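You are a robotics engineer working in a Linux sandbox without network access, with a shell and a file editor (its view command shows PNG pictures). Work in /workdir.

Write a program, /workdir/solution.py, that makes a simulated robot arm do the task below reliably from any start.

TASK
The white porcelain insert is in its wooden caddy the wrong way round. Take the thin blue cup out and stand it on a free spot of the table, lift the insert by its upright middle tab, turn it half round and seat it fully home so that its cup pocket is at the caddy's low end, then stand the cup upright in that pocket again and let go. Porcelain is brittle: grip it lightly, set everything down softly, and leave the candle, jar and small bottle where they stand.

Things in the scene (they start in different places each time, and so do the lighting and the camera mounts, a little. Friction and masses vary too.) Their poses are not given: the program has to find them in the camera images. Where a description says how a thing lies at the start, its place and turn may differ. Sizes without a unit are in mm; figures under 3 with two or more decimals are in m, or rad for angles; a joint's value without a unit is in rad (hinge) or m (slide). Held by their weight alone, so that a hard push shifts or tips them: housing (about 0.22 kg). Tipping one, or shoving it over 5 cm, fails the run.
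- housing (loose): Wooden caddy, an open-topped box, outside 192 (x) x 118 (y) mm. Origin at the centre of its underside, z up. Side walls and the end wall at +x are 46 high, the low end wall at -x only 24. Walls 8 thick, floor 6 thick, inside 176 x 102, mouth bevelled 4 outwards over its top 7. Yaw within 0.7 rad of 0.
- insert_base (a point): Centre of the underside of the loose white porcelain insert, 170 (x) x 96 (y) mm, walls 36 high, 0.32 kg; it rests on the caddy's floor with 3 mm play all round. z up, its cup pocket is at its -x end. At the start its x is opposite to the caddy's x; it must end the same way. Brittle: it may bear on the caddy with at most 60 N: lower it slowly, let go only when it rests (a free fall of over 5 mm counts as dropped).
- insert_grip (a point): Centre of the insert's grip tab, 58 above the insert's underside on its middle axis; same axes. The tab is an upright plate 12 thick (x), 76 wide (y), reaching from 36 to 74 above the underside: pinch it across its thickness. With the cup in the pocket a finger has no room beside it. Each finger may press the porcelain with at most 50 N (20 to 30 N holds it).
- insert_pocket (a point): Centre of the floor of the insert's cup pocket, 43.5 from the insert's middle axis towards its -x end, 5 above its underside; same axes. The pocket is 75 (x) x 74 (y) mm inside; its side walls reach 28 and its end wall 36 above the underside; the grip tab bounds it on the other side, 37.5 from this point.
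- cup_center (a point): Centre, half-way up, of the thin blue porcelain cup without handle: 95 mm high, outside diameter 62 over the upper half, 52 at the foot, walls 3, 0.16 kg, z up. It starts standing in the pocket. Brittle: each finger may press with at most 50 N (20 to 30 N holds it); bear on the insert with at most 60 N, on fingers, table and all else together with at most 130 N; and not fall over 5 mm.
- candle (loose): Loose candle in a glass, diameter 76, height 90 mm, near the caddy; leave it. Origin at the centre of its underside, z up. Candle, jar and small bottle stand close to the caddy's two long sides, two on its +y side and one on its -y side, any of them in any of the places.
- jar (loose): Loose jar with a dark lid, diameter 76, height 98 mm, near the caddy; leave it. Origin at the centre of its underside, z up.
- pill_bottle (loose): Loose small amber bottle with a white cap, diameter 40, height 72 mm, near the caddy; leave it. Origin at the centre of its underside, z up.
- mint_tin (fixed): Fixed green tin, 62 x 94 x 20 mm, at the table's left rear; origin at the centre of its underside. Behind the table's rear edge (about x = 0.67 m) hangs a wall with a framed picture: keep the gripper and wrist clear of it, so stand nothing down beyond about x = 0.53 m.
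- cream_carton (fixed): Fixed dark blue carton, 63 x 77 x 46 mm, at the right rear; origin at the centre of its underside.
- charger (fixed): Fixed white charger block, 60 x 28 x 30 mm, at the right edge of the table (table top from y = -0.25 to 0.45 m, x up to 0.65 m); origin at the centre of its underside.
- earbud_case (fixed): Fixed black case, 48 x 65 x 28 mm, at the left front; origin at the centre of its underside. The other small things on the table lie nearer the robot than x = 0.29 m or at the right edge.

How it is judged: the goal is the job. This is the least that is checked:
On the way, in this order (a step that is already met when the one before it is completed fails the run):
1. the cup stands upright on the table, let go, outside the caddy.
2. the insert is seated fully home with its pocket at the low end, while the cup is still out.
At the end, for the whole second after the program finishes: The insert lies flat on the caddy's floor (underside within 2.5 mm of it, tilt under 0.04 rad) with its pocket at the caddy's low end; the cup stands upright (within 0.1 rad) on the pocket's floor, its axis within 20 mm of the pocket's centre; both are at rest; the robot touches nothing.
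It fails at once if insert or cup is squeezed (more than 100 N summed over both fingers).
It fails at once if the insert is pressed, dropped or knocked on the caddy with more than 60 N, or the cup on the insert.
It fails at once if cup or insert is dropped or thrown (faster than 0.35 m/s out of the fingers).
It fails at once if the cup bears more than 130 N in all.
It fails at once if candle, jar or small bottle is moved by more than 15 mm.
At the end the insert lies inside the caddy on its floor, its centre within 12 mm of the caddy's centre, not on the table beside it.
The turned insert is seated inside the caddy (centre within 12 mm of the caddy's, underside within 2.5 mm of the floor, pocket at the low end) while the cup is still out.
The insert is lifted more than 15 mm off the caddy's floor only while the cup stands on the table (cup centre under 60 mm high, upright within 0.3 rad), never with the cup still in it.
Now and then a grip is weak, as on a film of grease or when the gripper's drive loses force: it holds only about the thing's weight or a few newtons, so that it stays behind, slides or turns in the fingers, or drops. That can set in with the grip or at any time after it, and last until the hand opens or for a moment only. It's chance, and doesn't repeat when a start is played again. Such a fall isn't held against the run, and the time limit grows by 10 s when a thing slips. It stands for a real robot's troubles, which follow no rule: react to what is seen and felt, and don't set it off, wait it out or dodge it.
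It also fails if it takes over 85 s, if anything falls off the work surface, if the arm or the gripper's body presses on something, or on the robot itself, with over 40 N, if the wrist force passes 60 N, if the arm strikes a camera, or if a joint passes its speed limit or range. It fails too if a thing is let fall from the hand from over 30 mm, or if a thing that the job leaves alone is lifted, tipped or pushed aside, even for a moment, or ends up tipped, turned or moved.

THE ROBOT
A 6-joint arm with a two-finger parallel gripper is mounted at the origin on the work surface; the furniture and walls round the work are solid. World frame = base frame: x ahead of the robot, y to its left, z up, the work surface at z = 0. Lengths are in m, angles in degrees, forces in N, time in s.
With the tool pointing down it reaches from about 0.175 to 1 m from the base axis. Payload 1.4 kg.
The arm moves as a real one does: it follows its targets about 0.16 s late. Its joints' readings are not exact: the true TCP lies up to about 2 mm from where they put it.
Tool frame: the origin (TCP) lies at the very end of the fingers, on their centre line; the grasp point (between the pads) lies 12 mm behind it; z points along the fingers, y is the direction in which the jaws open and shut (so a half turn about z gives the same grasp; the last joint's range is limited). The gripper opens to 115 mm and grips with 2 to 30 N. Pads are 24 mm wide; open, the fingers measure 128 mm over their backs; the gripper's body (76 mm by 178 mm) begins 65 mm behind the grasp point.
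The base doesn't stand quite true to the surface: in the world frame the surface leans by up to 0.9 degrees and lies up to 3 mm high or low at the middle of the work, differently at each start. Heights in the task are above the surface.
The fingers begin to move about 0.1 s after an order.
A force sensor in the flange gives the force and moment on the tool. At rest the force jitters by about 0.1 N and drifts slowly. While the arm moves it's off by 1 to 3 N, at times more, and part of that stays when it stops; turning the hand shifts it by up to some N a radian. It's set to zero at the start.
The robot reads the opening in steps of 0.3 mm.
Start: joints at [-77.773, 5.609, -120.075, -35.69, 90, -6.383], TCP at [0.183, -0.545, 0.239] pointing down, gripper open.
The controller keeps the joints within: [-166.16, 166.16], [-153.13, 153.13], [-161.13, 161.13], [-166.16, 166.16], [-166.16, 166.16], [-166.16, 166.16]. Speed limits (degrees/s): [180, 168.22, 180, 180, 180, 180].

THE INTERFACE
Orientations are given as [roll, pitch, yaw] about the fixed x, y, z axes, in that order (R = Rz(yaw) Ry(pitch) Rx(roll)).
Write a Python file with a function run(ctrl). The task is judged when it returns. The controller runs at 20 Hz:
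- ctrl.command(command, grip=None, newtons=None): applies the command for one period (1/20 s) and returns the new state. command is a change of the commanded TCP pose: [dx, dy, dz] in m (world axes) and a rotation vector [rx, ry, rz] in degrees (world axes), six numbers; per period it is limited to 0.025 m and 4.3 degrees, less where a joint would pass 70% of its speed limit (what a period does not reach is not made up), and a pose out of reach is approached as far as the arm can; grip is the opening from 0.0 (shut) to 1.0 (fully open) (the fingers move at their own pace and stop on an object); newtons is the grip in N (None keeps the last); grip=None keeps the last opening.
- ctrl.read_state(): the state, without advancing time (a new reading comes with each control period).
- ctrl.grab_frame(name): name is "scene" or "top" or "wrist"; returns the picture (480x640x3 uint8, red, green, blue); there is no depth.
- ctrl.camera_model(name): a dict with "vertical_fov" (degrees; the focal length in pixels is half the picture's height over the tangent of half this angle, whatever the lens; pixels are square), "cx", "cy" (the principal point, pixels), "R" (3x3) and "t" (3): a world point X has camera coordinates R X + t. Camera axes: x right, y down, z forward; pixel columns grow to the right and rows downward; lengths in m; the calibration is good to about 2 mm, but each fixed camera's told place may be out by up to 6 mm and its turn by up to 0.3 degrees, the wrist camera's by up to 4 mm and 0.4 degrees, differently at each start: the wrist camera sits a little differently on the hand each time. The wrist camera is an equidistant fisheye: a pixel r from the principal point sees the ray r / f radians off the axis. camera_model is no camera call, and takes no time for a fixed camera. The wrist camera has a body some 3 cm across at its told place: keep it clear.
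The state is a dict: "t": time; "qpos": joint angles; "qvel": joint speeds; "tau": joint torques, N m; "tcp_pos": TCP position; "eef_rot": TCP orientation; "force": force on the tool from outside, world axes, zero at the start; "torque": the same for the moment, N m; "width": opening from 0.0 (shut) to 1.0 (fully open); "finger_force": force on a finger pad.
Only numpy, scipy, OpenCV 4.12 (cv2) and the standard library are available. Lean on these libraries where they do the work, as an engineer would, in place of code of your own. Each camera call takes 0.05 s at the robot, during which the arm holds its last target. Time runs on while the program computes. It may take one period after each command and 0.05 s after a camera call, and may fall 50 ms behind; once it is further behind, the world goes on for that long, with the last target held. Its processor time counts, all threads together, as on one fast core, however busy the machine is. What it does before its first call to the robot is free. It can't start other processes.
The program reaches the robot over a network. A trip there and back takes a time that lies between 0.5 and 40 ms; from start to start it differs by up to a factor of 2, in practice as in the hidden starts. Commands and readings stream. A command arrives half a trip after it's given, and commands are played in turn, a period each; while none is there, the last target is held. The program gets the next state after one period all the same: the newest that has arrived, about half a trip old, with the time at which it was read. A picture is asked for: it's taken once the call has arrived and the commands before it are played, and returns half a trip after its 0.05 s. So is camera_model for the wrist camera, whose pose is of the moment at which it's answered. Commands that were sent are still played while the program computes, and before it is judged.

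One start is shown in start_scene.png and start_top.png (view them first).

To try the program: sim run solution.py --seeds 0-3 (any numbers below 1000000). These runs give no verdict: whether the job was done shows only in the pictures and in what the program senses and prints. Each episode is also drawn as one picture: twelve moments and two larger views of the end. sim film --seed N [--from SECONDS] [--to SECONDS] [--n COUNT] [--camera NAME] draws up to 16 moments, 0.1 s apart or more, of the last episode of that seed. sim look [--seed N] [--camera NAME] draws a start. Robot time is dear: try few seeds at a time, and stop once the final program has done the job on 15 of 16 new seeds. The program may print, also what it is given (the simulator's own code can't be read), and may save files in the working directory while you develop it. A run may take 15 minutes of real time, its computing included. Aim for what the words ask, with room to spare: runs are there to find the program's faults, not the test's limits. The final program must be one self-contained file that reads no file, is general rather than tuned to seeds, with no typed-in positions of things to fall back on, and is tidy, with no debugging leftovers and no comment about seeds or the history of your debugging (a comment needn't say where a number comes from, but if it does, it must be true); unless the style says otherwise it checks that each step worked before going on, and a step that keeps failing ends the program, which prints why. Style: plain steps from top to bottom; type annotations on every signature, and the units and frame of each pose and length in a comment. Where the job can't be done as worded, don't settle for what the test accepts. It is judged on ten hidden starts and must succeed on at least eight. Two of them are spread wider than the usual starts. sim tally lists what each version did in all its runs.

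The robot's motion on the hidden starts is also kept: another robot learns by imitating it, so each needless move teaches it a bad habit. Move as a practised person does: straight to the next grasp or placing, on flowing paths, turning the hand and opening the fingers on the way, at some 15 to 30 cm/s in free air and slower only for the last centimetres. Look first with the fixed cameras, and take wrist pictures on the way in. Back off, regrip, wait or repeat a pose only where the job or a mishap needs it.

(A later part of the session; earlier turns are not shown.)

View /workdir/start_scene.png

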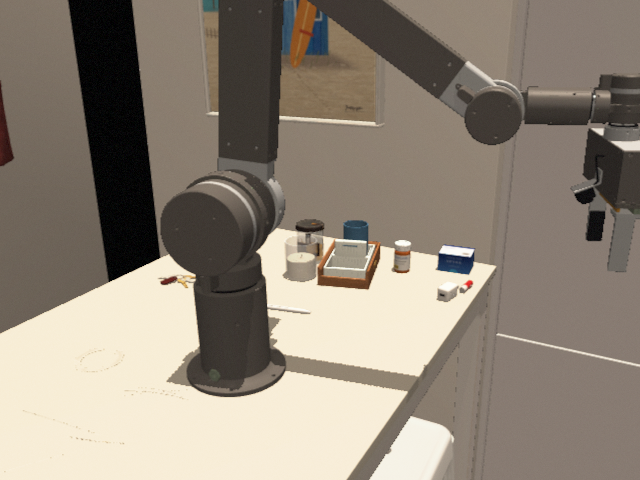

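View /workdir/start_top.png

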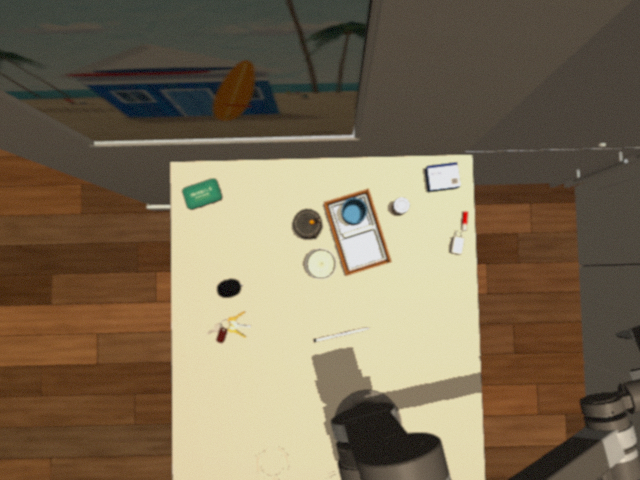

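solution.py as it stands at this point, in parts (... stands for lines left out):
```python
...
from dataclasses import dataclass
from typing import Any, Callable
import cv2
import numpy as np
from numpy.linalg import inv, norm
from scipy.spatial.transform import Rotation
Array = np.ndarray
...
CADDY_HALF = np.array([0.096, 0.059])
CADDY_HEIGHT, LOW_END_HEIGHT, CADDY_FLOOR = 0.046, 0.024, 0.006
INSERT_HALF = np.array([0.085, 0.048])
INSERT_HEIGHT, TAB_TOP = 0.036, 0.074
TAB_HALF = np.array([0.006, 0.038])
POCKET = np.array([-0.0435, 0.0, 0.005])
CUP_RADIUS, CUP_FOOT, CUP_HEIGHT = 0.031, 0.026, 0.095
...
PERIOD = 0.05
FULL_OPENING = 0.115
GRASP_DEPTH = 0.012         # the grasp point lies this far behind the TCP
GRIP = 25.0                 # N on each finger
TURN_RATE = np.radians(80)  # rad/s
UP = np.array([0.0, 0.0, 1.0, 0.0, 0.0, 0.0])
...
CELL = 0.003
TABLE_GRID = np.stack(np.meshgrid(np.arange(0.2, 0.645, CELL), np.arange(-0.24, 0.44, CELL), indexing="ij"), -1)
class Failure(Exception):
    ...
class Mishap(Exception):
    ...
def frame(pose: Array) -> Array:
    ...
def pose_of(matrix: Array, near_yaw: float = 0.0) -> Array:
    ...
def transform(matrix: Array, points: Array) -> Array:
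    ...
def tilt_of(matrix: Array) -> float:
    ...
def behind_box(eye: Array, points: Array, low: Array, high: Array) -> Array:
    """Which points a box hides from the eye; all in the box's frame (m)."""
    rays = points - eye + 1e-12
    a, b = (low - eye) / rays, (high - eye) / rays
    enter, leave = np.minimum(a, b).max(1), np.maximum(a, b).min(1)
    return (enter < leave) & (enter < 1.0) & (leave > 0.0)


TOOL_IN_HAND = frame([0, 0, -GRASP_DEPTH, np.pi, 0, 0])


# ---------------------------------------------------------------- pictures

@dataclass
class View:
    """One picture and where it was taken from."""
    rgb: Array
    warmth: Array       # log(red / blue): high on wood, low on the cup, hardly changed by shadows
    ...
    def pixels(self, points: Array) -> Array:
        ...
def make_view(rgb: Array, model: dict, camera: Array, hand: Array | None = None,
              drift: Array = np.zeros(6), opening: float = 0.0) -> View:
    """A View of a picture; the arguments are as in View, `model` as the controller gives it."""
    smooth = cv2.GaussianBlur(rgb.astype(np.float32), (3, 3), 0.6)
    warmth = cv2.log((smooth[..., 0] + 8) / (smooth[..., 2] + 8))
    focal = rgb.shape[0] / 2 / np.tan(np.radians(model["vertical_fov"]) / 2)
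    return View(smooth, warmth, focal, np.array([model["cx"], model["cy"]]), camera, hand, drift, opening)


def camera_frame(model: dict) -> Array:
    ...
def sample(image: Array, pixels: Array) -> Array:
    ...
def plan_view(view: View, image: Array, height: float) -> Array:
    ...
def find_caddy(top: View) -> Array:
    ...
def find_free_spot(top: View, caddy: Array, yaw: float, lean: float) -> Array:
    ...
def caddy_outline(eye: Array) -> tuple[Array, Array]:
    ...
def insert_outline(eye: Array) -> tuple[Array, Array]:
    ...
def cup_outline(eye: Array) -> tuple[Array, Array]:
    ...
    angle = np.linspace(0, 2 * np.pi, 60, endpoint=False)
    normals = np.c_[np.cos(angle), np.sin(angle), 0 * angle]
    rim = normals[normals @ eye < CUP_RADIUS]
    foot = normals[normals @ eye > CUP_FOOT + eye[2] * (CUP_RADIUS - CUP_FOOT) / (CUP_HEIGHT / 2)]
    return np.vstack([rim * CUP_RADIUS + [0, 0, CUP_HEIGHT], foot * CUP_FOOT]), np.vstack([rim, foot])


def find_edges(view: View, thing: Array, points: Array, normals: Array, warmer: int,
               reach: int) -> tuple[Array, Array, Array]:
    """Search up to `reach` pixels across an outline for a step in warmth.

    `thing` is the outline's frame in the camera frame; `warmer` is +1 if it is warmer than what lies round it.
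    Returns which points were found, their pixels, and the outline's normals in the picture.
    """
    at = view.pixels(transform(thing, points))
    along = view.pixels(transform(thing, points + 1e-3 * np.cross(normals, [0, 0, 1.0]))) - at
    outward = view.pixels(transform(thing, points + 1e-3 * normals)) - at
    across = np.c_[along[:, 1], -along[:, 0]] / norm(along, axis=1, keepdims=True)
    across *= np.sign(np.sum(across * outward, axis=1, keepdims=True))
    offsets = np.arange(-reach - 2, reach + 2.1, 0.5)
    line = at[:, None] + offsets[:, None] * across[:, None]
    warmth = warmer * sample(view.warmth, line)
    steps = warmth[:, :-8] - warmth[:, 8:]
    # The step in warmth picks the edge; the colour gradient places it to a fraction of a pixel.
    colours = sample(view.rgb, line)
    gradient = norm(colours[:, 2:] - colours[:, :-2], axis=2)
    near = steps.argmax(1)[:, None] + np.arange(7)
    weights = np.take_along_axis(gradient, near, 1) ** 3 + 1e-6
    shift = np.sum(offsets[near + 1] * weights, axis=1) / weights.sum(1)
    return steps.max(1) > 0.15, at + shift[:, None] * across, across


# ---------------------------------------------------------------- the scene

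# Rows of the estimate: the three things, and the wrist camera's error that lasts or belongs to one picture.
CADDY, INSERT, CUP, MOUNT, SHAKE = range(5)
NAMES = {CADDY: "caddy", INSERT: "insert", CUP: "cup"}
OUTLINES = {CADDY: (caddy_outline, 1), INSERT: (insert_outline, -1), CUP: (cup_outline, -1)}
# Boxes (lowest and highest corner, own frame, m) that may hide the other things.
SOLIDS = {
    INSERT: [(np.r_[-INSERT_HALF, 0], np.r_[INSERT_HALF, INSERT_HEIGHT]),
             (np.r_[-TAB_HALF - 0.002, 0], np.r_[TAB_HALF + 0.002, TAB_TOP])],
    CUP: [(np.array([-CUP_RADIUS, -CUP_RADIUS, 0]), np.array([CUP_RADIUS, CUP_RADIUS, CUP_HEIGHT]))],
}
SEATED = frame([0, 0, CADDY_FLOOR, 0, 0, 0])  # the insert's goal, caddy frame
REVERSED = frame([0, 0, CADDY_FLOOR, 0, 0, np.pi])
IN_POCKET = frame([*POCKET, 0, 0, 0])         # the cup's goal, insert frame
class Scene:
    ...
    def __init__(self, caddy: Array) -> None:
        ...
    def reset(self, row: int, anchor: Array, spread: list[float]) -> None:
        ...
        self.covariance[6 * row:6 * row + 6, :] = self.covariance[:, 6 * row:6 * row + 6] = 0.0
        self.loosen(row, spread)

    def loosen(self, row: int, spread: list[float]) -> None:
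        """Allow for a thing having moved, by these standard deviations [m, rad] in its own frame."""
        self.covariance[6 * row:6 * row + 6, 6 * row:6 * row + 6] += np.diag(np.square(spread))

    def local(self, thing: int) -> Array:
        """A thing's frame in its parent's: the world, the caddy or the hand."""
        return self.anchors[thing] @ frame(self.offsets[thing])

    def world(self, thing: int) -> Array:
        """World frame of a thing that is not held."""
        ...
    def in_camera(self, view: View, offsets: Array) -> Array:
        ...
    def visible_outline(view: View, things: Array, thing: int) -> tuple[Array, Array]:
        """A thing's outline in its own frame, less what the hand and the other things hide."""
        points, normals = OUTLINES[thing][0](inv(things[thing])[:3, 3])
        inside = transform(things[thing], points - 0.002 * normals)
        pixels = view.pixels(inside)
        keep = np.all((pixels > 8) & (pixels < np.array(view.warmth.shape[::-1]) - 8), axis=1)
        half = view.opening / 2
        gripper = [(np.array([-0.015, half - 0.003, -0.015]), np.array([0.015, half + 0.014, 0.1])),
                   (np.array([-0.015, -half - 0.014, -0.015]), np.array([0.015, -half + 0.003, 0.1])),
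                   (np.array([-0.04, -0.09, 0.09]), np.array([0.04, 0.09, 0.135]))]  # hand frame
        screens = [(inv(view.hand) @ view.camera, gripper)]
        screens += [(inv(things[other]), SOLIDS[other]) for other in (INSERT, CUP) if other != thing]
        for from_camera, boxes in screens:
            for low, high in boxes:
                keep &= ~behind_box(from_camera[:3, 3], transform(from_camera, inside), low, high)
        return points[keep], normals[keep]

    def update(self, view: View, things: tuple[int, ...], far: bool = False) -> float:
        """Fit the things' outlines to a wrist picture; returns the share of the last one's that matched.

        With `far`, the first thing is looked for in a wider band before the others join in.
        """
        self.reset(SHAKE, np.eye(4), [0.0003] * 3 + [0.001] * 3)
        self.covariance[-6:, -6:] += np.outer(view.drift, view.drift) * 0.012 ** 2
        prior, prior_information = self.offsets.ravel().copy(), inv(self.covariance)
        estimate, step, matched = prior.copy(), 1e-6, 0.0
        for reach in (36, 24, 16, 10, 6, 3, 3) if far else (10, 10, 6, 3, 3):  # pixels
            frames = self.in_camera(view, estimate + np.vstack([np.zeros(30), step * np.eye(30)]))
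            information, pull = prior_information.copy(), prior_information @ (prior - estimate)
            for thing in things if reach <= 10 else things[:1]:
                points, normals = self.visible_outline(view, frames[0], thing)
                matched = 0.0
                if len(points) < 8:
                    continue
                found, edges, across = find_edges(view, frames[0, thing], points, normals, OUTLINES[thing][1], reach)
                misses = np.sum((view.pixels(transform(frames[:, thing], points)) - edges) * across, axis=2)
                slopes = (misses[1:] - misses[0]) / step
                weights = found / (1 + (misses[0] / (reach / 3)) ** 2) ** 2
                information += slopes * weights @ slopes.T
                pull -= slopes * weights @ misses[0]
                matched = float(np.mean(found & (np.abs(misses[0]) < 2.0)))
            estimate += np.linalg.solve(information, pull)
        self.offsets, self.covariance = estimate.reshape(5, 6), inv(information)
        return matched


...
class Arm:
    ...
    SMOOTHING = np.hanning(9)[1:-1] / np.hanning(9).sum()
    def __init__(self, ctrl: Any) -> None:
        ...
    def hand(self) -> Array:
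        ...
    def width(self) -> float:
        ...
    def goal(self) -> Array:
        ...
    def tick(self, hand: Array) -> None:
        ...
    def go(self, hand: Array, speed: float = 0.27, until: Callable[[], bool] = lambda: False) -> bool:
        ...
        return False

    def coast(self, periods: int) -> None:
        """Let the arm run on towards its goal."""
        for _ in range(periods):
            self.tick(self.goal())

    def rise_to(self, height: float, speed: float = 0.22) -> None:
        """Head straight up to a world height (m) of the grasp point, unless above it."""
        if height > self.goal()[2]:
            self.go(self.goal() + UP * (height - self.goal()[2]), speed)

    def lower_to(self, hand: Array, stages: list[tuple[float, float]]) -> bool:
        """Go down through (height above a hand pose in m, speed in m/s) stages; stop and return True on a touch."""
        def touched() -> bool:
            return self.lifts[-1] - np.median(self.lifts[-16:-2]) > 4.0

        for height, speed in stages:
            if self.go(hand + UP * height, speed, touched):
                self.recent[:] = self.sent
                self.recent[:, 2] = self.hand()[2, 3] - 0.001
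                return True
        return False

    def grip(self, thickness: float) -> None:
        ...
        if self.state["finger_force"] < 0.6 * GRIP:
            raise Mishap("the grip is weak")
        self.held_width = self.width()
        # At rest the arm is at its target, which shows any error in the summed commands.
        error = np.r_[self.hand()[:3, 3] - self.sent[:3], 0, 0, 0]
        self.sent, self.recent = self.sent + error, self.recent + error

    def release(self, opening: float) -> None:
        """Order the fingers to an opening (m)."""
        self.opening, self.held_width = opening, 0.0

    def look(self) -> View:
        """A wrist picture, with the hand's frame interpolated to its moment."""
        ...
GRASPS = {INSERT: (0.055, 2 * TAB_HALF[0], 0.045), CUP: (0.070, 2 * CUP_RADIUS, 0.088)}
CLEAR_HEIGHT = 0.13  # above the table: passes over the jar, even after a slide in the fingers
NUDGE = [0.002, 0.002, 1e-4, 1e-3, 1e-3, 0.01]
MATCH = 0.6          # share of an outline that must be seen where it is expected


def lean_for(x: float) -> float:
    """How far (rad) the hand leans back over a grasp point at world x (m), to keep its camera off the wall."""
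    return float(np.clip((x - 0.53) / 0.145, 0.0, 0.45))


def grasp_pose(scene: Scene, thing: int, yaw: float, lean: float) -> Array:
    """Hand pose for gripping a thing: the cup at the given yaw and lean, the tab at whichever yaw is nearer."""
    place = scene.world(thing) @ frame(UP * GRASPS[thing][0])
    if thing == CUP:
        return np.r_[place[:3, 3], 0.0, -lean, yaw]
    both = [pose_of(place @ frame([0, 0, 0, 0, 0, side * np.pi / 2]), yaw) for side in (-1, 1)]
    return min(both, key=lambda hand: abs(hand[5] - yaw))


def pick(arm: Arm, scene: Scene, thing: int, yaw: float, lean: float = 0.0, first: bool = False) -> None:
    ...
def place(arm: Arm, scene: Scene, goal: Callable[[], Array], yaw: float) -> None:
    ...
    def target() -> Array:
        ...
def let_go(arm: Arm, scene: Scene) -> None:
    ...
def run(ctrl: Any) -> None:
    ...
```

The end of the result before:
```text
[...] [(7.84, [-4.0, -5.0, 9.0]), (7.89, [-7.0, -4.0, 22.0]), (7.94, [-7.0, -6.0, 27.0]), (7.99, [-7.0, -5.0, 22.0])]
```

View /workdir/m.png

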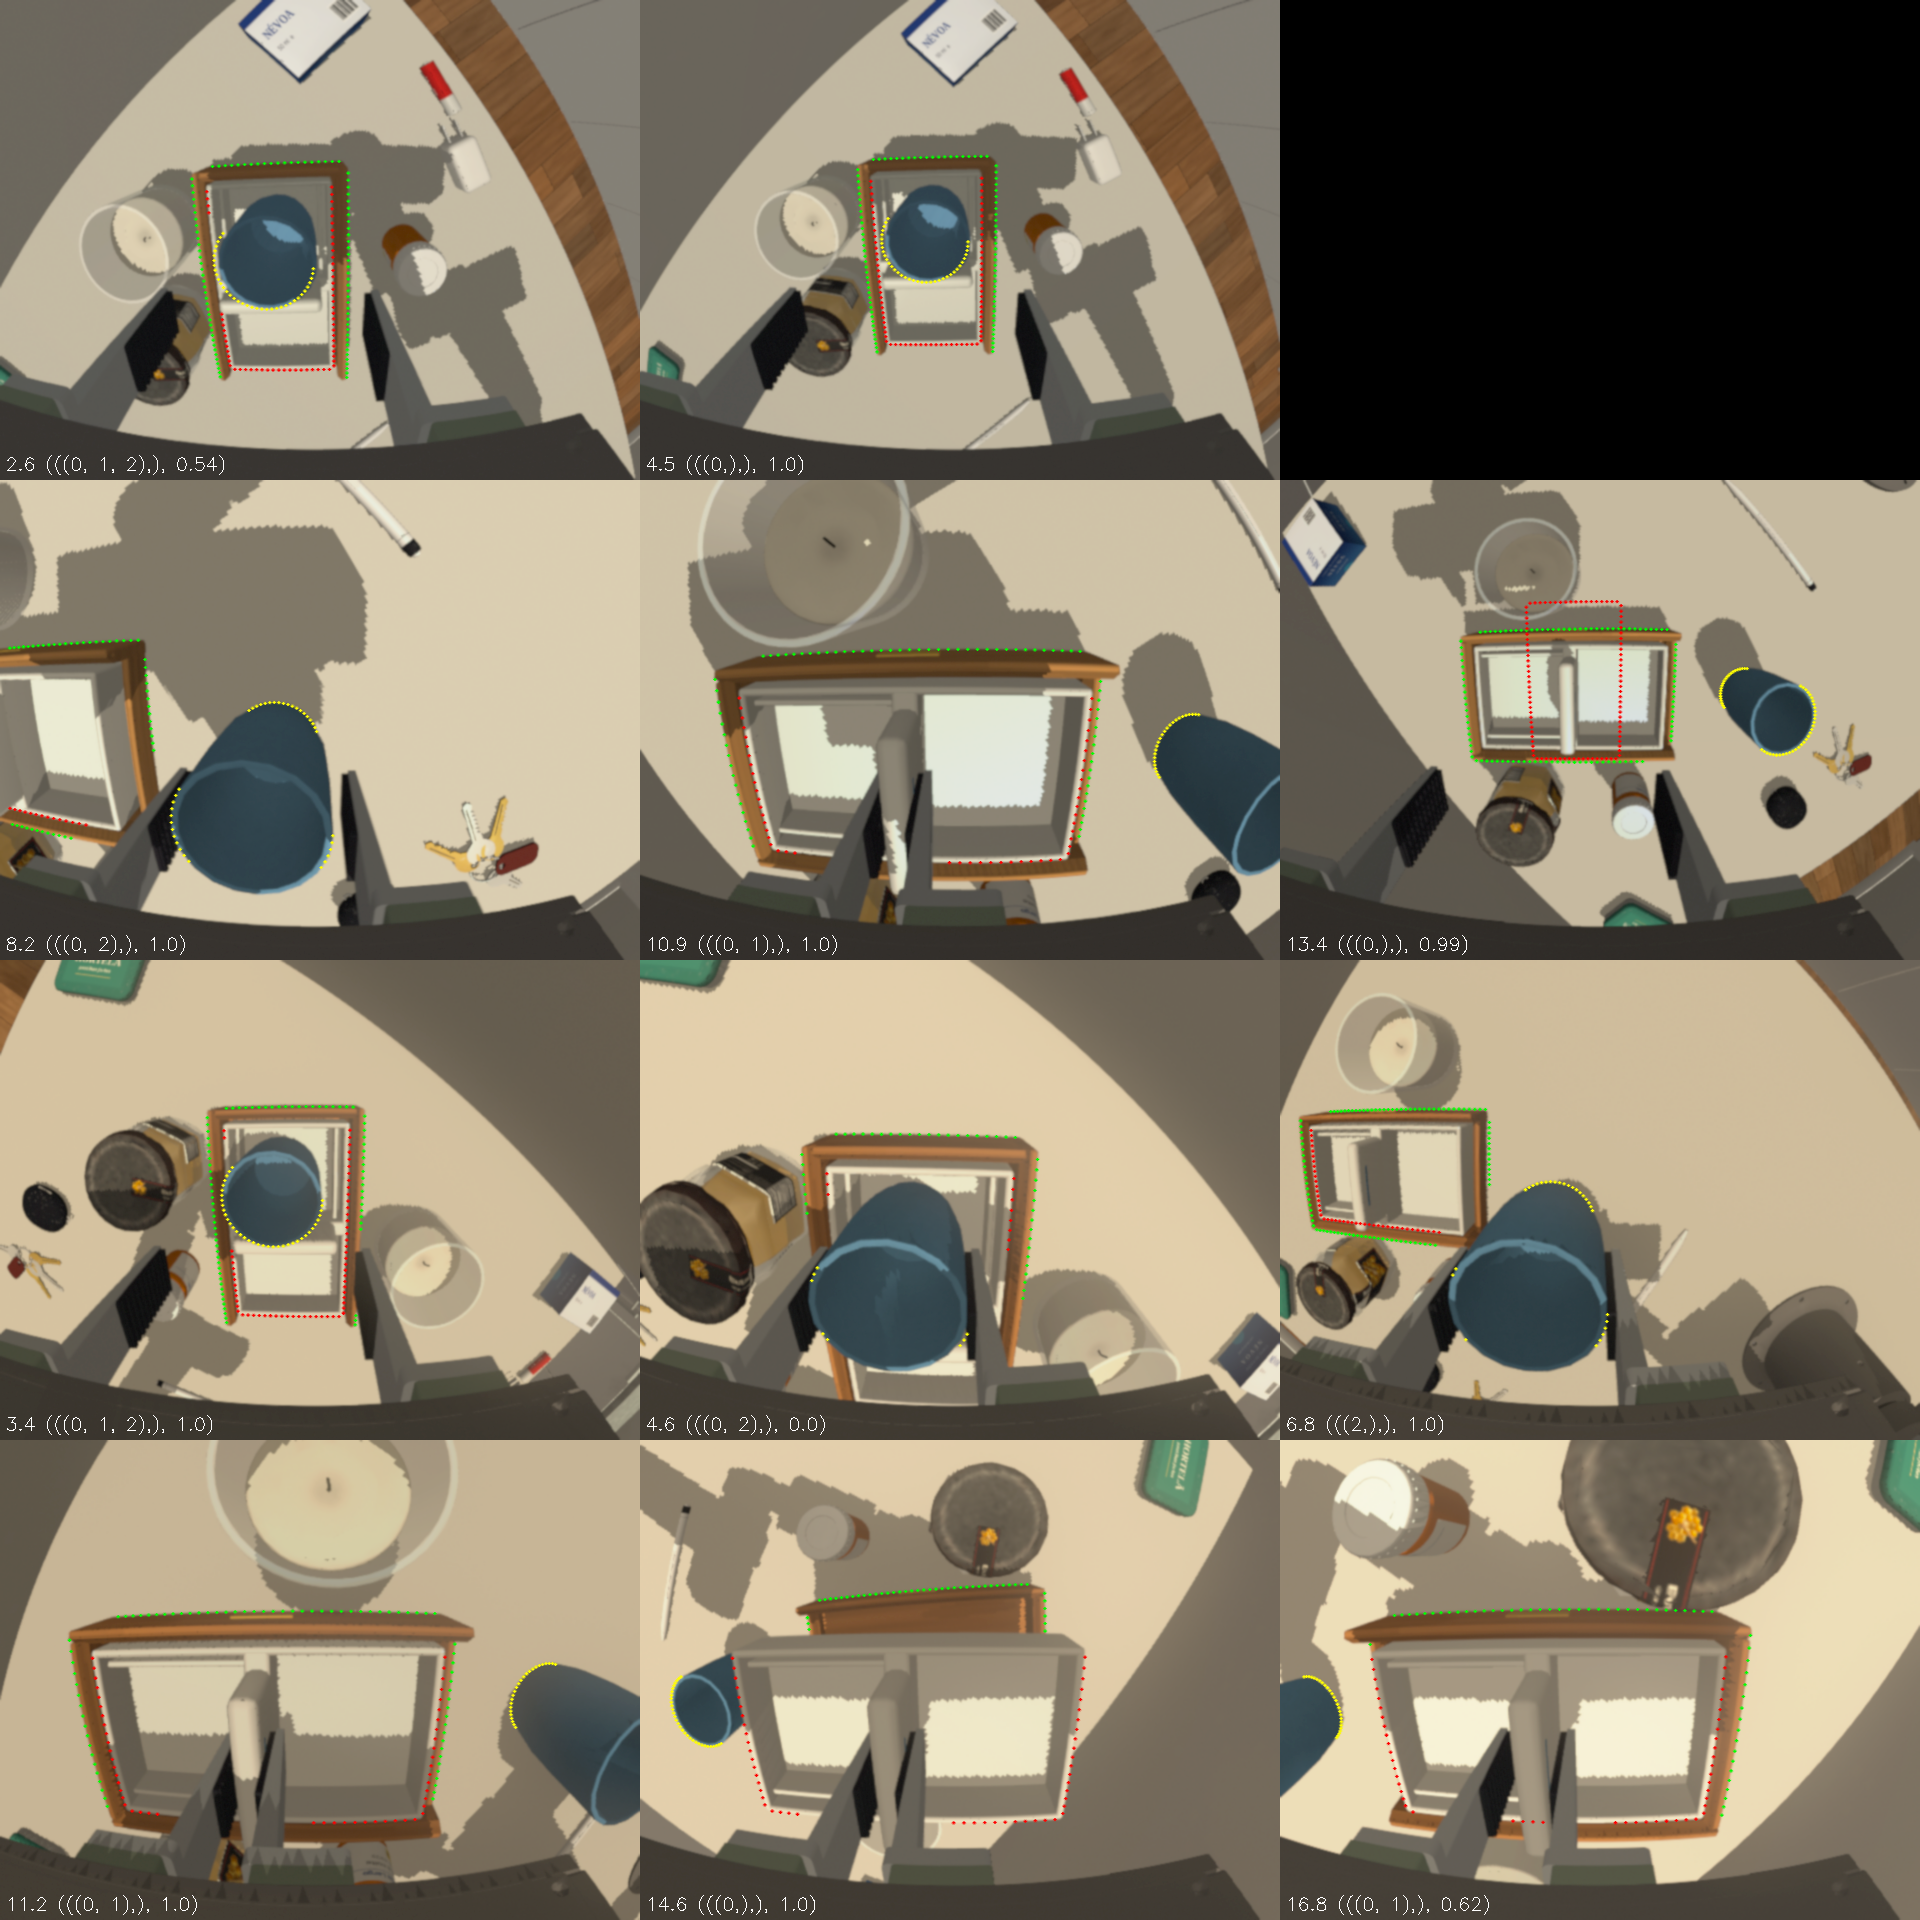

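```bash
cd /workdir; python3 - <<'E'
s=open('solution.py').read()
def rep(a,b):
    global s
    assert s.count(a)==1,(s.count(a),a); s=s.replace(a,b)
rep("    warmth: Array       # log(red / blue): high on wood, low on the cup, hardly changed by shadows",
    "    warmth: Array       # log(red / blue) less its median: high on wood, low on the cup, hardly changed by shadows")
rep("(smooth[..., 2] + 8))\n","(smooth[..., 2] + 8))\n    warmth -= np.median(warmth[::8, ::8])\n")
rep('''normals: Array, warmer: int,
               reach: int)''','''normals: Array, warmths: tuple[float, float],
               reach: int)''')
rep("`warmer` is +1 if it is warmer than what lies round it.","only the part of a step that lies between\n    `warmths` (inside, outside) counts.")
rep("warmth = warmer * sample(view.warmth, line)","warmth = np.clip(sample(view.warmth, line), *sorted(warmths)) * np.sign(warmths[0] - warmths[1])")
rep("OUTLINES = {CADDY: (caddy_outline, 1), INSERT: (insert_outline, -1), CUP: (cup_outline, -1)}",
"""OUTLINES = {CADDY: (caddy_outline, (2.0, -0.1)), INSERT: (insert_outline, (-0.1, 2.0)),
            CUP: (cup_outline, (-2.0, -0.1))}""")
rep('''        return points[keep], normals[keep]
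''','''        if thing == INSERT:  # its edge shows only where there is wood behind it
            beyond = 3.0 * transform(things[INSERT], points + 0.002 * normals)
            from_camera = inv(things[CADDY])
            keep &= np.any([behind_box(from_camera[:3, 3], transform(from_camera, beyond), low, high)
                            for low, high in SOLIDS[CADDY]], axis=0)
        return points[keep], normals[keep]
''')
rep('''# Boxes (lowest and highest corner, own frame, m) that may hide the other things.
SOLIDS = {
''','''# The things as boxes: lowest and highest corner, own frame, m.
SOLIDS = {
    CADDY: [(np.r_[-CADDY_HALF, 0], np.r_[CADDY_HALF, LOW_END_HEIGHT]),
            (np.array([-0.08, -CADDY_HALF[1], 0]), np.r_[CADDY_HALF, CADDY_HEIGHT])],
''')
open('solution.py','w').write(s)
E
cat > replay.py <<'E'
import pickle,sys,glob,copy
from solution import *
for f in sys.argv[1:]:
    ev,U=pickle.load(open(f,'rb')); fr=[e[2] for e in ev if e[0]=='frame' and e[1]=='wrist']; m=[e[2] for e in ev if e[0]=='model' and e[1]=='wrist'][0]
    print(f,end=' ')
    for vd,a,k,b,post,r,n in U:
        im=[e[2] for e in ev[:n] if e[0]=='frame' and e[1]=='wrist'][-1]
        v=make_view(im,m,vd['camera'],vd['hand'],vd['drift'],vd['opening']); sc=Scene(np.eye(4)); sc.__dict__=copy.deepcopy(b)
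        print('%.2f>%.2f'%(r,sc.update(v,*a,**k)),end=' ')
    print()
E
python3 replay.py data/r98392.pkl data/r90445.pkl data/r101044.pkl
```

```text
data/r98392.pkl 0.54>1.00 1.00>1.00 
data/r90445.pkl 1.00>1.00 0.00>0.11 1.00>1.00 1.00>1.00 0.96>0.96 1.00>1.00 1.00>1.00 0.62>0.91 1.00>1.00 1.00>1.00 1.00>1.00 1.00>1.00 1.00>1.00 
data/r101044.pkl 0.95>1.00 1.00>1.00 1.00>1.00 1.00>1.00 0.96>0.96 1.00>1.00 0.99>0.99
```

```bash
cd /workdir; python3 - <<'E'
s=open('solution.py').read()
def rep(a,b):
    global s
    assert s.count(a)==1,(s.count(a),a); s=s.replace(a,b)
rep('''        gripper = [(np.array([-0.015, half - 0.003, -0.015]), np.array([0.015, half + 0.014, 0.1])),
                   (np.array([-0.015, -half - 0.014, -0.015]), np.array([0.015, -half + 0.003, 0.1])),
                   (np.array([-0.04, -0.09, 0.09]), np.array([0.04, 0.09, 0.135]))]  # hand frame
''','''        gripper = np.array([[[-0.015, half - 0.003, -0.015], [0.015, half + 0.014, 0.1]],
                            [[-0.015, -half - 0.014, -0.015], [0.015, -half + 0.003, 0.1]],
                            [[-0.038, -0.09, 0.098], [0.038, 0.09, 0.135]]])  # fingers and body, hand frame
''')
a=s.index("    def lower_to("); b=s.index("    def release(")
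s=s[:a]+'''    def stop(self) -> None:
        """Give up the goal."""
        self.recent[:] = self.sent

    def weak(self) -> bool:
        """Whether the fingers press much less than they should."""
        return self.state["finger_force"] < 0.6 * GRIP

    def lower_to(self, hand: Array, stages: list[tuple[float, float]]) -> bool:
        """Go down through (height above a hand pose in m, speed in m/s) stages; stop and return True on a touch."""
        def touched() -> bool:
            return self.lifts[-1] - np.median(self.lifts[-12:-2]) > 4.0

        for height, speed in stages:
            if self.go(hand + UP * height, speed, touched):
                self.stop()
                self.recent[:, 2] = self.hand()[2, 3] - 0.0003
                return True
        return False

    def grip(self, thickness: float) -> None:
        """Come to rest and close the fingers on something of this thickness (m)."""
        self.coast(6)
        self.opening = 0.0
        steady = 0
        for _ in range(30):
            width = self.width()
            self.coast(1)
            steady = steady + 1 if abs(self.width() - width) < 0.0005 and self.state["finger_force"] > 0.1 else 0
            if steady >= (4 if self.weak() else 1):
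                break
        if abs(self.width() - thickness) > 0.005:
            raise Mishap(f"the fingers closed to {1000 * self.width():.0f} mm")
        self.held_width = self.width()
        # At rest the arm is at its target, which shows any error in the summed commands.
        error = np.r_[self.hand()[:3, 3] - self.sent[:3], 0, 0, 0]
        self.sent, self.recent = self.sent + error, self.recent + error

'''+s[b:]
rep('''    def rise_to(self, height: float, speed: float = 0.22) -> None:
        """Head straight up to a world height (m) of the grasp point, unless above it."""
        if height > self.goal()[2]:
            self.go(self.goal() + UP * (height - self.goal()[2]), speed)
''','''    def rise_to(self, height: float, speed: float = 0.22, until: Callable[[], bool] = lambda: False) -> bool:
        """Like `go`, straight up to a world height (m) of the grasp point, unless already above it."""
        return height > self.goal()[2] and self.go(self.goal() + UP * (height - self.goal()[2]), speed, until)
''')
a=s.index("def grasp_pose(")
s=s[:a]+'''def grasp_pose(scene: Scene, thing: int, yaw: float) -> Array:
    """Hand pose for gripping a thing: the cup at the given yaw (world), the tab at whichever yaw is nearer."""
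    place = scene.world(thing) @ frame(UP * GRASPS[thing][0])
    if thing == CUP:
        return np.r_[place[:3, 3], 0.0, -lean_for(place[0, 3]), yaw]
    both = [pose_of(place @ frame([0, 0, 0, 0, 0, side * np.pi / 2])) for side in (-1, 1)]
    return min(both, key=lambda hand: abs(hand[5] - yaw) + 10 * (abs(hand[5]) > MAX_YAW))


def pick(arm: Arm, scene: Scene, thing: int, yaw: float) -> None:
    """Come in over a thing, find it in a wrist picture on the way down, and grip it."""
    height, thickness, opening = GRASPS[thing]
    hand = grasp_pose(scene, thing, yaw)
    if norm(hand[:3] - arm.goal()[:3]) > 0.012:
        arm.rise_to(LEAVE_HEIGHT)
        arm.opening = opening
        arm.go(hand + UP * 0.1)
        arm.go(hand + UP * 0.065, 0.12)
        scene.loosen(thing, NUDGE)
        if scene.update(arm.look(), (CADDY, INSERT, CUP) if thing == CUP else (CADDY, INSERT)) < MATCH:
            raise Mishap("it is not where it was expected")
        hand = grasp_pose(scene, thing, yaw)
        arm.go(hand + UP * 0.04, 0.16)
    if arm.lower_to(hand, [(0.0, 0.15)], 10.0):
        raise Mishap("the fingers ran into something")
    arm.grip(thickness)

    # The jaws centre the thing between them; a picture tells where the tab sits along the pads.
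    if thing == CUP:
        scene.hold(CUP, frame([0, 0, 0, 0, -hand[4], 0]) @ frame(-UP * height), [0.002, 3e-4, 0.002, 0.003, 0.01, 1e-3])
    else:
        side = np.sign((inv(arm.hand()) @ scene.world(INSERT))[1, 0])
        scene.hold(INSERT, frame([0, 0, -height, 0, 0, side * np.pi / 2]), [3e-4, 0.002, 0.002, 0.01, 0.003, 0.003])
        scene.loosen(CADDY, [5e-4, 5e-4, 1e-4, 1e-3, 1e-3, 0.005])
        scene.update(arm.look(), (CADDY, INSERT))


def lift(arm: Arm, scene: Scene) -> None:
    """Raise the held thing clear of everything; if the grip fails meanwhile, put it straight back."""
    thing, start = scene.held, arm.goal()
    underside = (inv(scene.world(CADDY)) @ frame(start) @ scene.local(thing))[2, 3]
    if (arm.weak() or arm.rise_to(start[2] + 0.03, 0.12 if thing == INSERT else 0.16, arm.weak)
            or arm.rise_to(start[2] - underside + CLEAR_HEIGHT, 0.22, arm.weak)):
        arm.stop()
        if arm.goal()[2] > start[2] + 0.001:
            arm.lower_to(start, [(min(0.006, arm.goal()[2] - start[2]), 0.08), (-0.005, CREEP)])
        let_go(arm, scene)
        raise Mishap("the grip is weak")


def place(arm: Arm, scene: Scene, goal: Array, yaw: float) -> None:
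    """Carry the held thing to a frame in the caddy's frame, turning the hand to about `yaw` (world), and let go."""
    thing = scene.held

    def target() -> Array:
        where = scene.world(CADDY) @ goal
        if thing == CUP:
            where = where @ frame([0, 0, 0, 0, 0, yaw - pose_of(where)[5]])
        return pose_of(where @ inv(scene.local(thing)), yaw)

    arm.go(target() + UP * (CLEAR_HEIGHT - goal[2, 3]))
    arm.go(target() + UP * (0.085 - goal[2, 3]), 0.15)
    if thing == CUP:
        scene.loosen(CUP, [0.002, 1e-4, 0.01, 1e-3, 0.03, 1e-3])
        if scene.update(arm.look(), (CUP,)) < MATCH:
            print("  held cup not matched")
        stages = [(0.03, 0.16), (0.006, 0.08), (-0.01, CREEP)]
    else:
        scene.update(arm.look(), (CADDY,))
        stages = [(0.045, 0.12), (0.005, 0.04), (-0.008, CREEP)]
    hand = target()
    touched = arm.lower_to(hand, stages)
    print("  touch", touched, np.round(1000 * (arm.hand()[:3, 3] - hand[:3]), 1))
    let_go(arm, scene)
    scene.loosen(CADDY, NUDGE if thing == INSERT else [1e-4] * 6)
    if scene.update(arm.look(), (CADDY, thing)) < MATCH:
        raise Mishap("it is not seen where it was set down")


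def let_go(arm: Arm, scene: Scene) -> None:
    """Open the fingers; the held thing is then expected where the hand left it."""
    thing, scene.held = scene.held, None
    scene.reset(thing, inv(scene.world(CADDY)) @ arm.hand() @ scene.local(thing), [0.002, 0.002, 0.003, 0.02, 0.02, 0.02])
    arm.release(GRASPS[thing][2])
    arm.coast(5)


def move(arm: Arm, scene: Scene, thing: int, goal: Array, pick_yaw: float, place_yaw: float) -> None:
    for _ in range(3):
        home = scene.local(thing)
        try:
            pick(arm, scene, thing, pick_yaw)
            lift(arm, scene)
            place(arm, scene, goal, place_yaw)
            return
        except Mishap as mishap:
            print(f"MISHAP {arm.state['t']:.2f} {NAMES[thing]}: {mishap}")
            arm.stop()
            if scene.held is not None:
                let_go(arm, scene)
            scene.reset(thing, home, NUDGE)
            arm.opening = GRASPS[thing][2]
            if scene.update(arm.look(), (CADDY, thing)) < MATCH:
                break
    arm.release(.1); arm.rise_to(.22); arm.coast(20); scene.update(arm.look(), (CADDY,))
    arm.ctrl.grab_frame("scene"); arm.ctrl.camera_model("scene")
    print("GAVE UP"); raise Failure("gave up")


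def run(ctrl: Any) -> None:
    model = ctrl.camera_model("top")
    top = make_view(ctrl.grab_frame("top"), model, camera_frame(model))
    scene = Scene(find_caddy(top))
    yaw = pose_of(scene.world(CADDY))[5]
    lean = lean_for(scene.world(CUP)[0, 3] + 0.01)
    spot = frame([*find_free_spot(top, scene.world(CADDY), yaw - np.pi / 2, lean), 0, 0, 0])
    arm = Arm(ctrl)
    try:
        move(arm, scene, CUP, spot, yaw, yaw - np.pi / 2)
        move(arm, scene, INSERT, SEATED, yaw - np.pi / 2, yaw)
        move(arm, scene, CUP, scene.local(INSERT) @ IN_POCKET, yaw, yaw)
    except Failure: return
    arm.rise_to(LEAVE_HEIGHT)
    arm.coast(6)
    scene.update(arm.look(), (CADDY, INSERT, CUP))
'''
rep("NUDGE = [","LEAVE_HEIGHT = 0.15\nMAX_YAW = np.radians(140)\nCREEP = 0.012\nNUDGE = [")
rep("stages: list[tuple[float, float]]) -> bool:","stages: list[tuple[float, float]], force: float = 4.0) -> bool:")
rep("[-12:-2]) > 4.0","[-12:-2]) > force")
rep('''    def local(self''','''    def hold(self, thing: int, in_hand: Array, spread: list[float]) -> None:
        """From now on a thing goes with the hand, at this frame in the hand's."""
        self.held = thing
        self.reset(thing, in_hand, spread)

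    def local(self''')
rep(", things: tuple[int, ...], far: bool = False)",", things: tuple[int, ...])")
rep("        With `far`, the first thing is looked for in a wider band before the others join in.","        If the first thing's place is still rough, it is looked for in a wide band before the others join in.")
rep("        for reach in (36, 24, 16, 10, 6, 3, 3) if far else","        rough = np.diag(self.covariance)[6 * things[0]:][:3].max() > 0.005 ** 2\n        for reach in (36, 24, 16, 10, 6, 3, 3) if rough else")
open('solution.py','w').write(s)
E
cat solution.py wrap.txt > dev.py; sim run dev.py --seeds 4-9 > o.txt; grep -v '^    [0-9.]* (.*) \(1.00\|0.9\)' o.txt
```

```text
seed 4: ran (24.72 s, 0.07 s of it while the program computed)
  peaks (forces smoothed over 0.04 s; joint_speed as a share of its limit): {'wrist_N': 19.36, 'joint_speed': 0.54}
  printed:
      touch True [0.7 0.3 0. ]
      touch True [ 0.2 -0.3 -0. ]
      touch True [ 0.1 -0.3 -0.8]
    log data/r93247.pkl
seed 5: ran (25.65 s, 0.05 s of it while the program computed)
  peaks (forces smoothed over 0.04 s; joint_speed as a share of its limit): {'wrist_N': 12.94, 'joint_speed': 0.57}
  printed:
      touch True [ 0.8 -0.   0.8]
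    8.0 (0, 2) 0.82 C 434.9 69.4 -3.1 0.3 0.1 -17.8 | U -11.7 244.7 0.7 -0.2 1.0 -89.4 | M -1.4 -0.1 -1.6 0
      touch True [ 0.4 -0.2  0.3]
      touch True [ 0.6  0.1 -0.3]
    log data/r93171.pkl
seed 6: ran (25.62 s, 0.07 s of it while the program computed)
  peaks (forces smoothed over 0.04 s; joint_speed as a share of its limit): {'wrist_N': 28.51, 'joint_speed': 0.57}
  printed:
      touch True [ 0.8  0.3 -4.7]
      touch True [ 0.3 -0.1  0.2]
    16.9 (0, 1) 0.88 C 450.6 28.2 2.1 0.2 0.5 -10.3 | I 1.1 0.2 6.4 -0.0 -0.1 0.1 | M -2.2 -1.1 0.8 0.
      touch True [-0.  -0.4 -0.3]
    log data/r65953.pkl
seed 7: ran (25.25 s)
  peaks (forces smoothed over 0.04 s; joint_speed as a share of its limit): {'wrist_N': 17.73, 'joint_speed': 0.52}
  printed:
      touch True [ 0.7  0.1 -0.8]
      touch True [ 0.1 -0.1  0.7]
    16.7 (0, 1) 0.88 C 500.7 125.0 0.4 0.6 -0.0 -22.3 | I 1.2 0.7 6.3 0.0 -0.0 0.2 | M -0.1 -0.9 -0.1 0
      touch True [ 0.  -0.3 -0.9]
    log data/r69449.pkl
seed 8: ran (25.42 s)
  peaks (forces smoothed over 0.04 s; joint_speed as a share of its limit): {'wrist_N': 17.78, 'joint_speed': 0.43}
  printed:
      touch True [ 0.2 -0.2 -1. ]
      touch True [ 0.2 -0.   0.2]
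      touch True [-0.2  0.1 -0.8]
    log data/r89191.pkl
seed 9: ran (25.25 s)
  peaks (forces smoothed over 0.04 s; joint_speed as a share of its limit): {'wrist_N': 13.48, 'joint_speed': 0.44}
  printed:
      touch True [ 0.5 -0.3  1. ]
    14.3 (0,) 0.84 C 532.5 33.8 -0.9 -0.4 0.4 22.0 | C 0.3 -0.2 -53.8 0.1 -0.0 -89.9 | M -2.7 -0.7 -1.7 0
      touch True [0.2 0.1 0.3]
    16.6 (0, 1) 0.88 C 531.8 35.6 -1.0 -0.3 0.6 22.1 | I 0.5 -0.6 7.6 -0.1 -0.1 0.1 | M -3.0 -1.0 -1.8 0
    21.4 (2,) 0.88 C 532.7 35.0 -1.7 -0.2 0.6 22.2 | U -1.1 0.0 -69.7 -0.0 0.5 0.0 | M -2.8 -1.2 -0.9 -
      touch True [ 0.1 -0.  -1.9]
    log data/r98761.pkl
seed 4 drawn, picture: /workdir/pics/film_11_4.png
seed 5 drawn, picture: /workdir/pics/film_11_5.png
seed 6 drawn, picture: /workdir/pics/film_11_6.png
seed 7 drawn, picture: /workdir/pics/film_11_7.png
seed 8 drawn, picture: /workdir/pics/film_11_8.png
seed 9 drawn, picture: /workdir/pics/film_11_9.png
6 run
```

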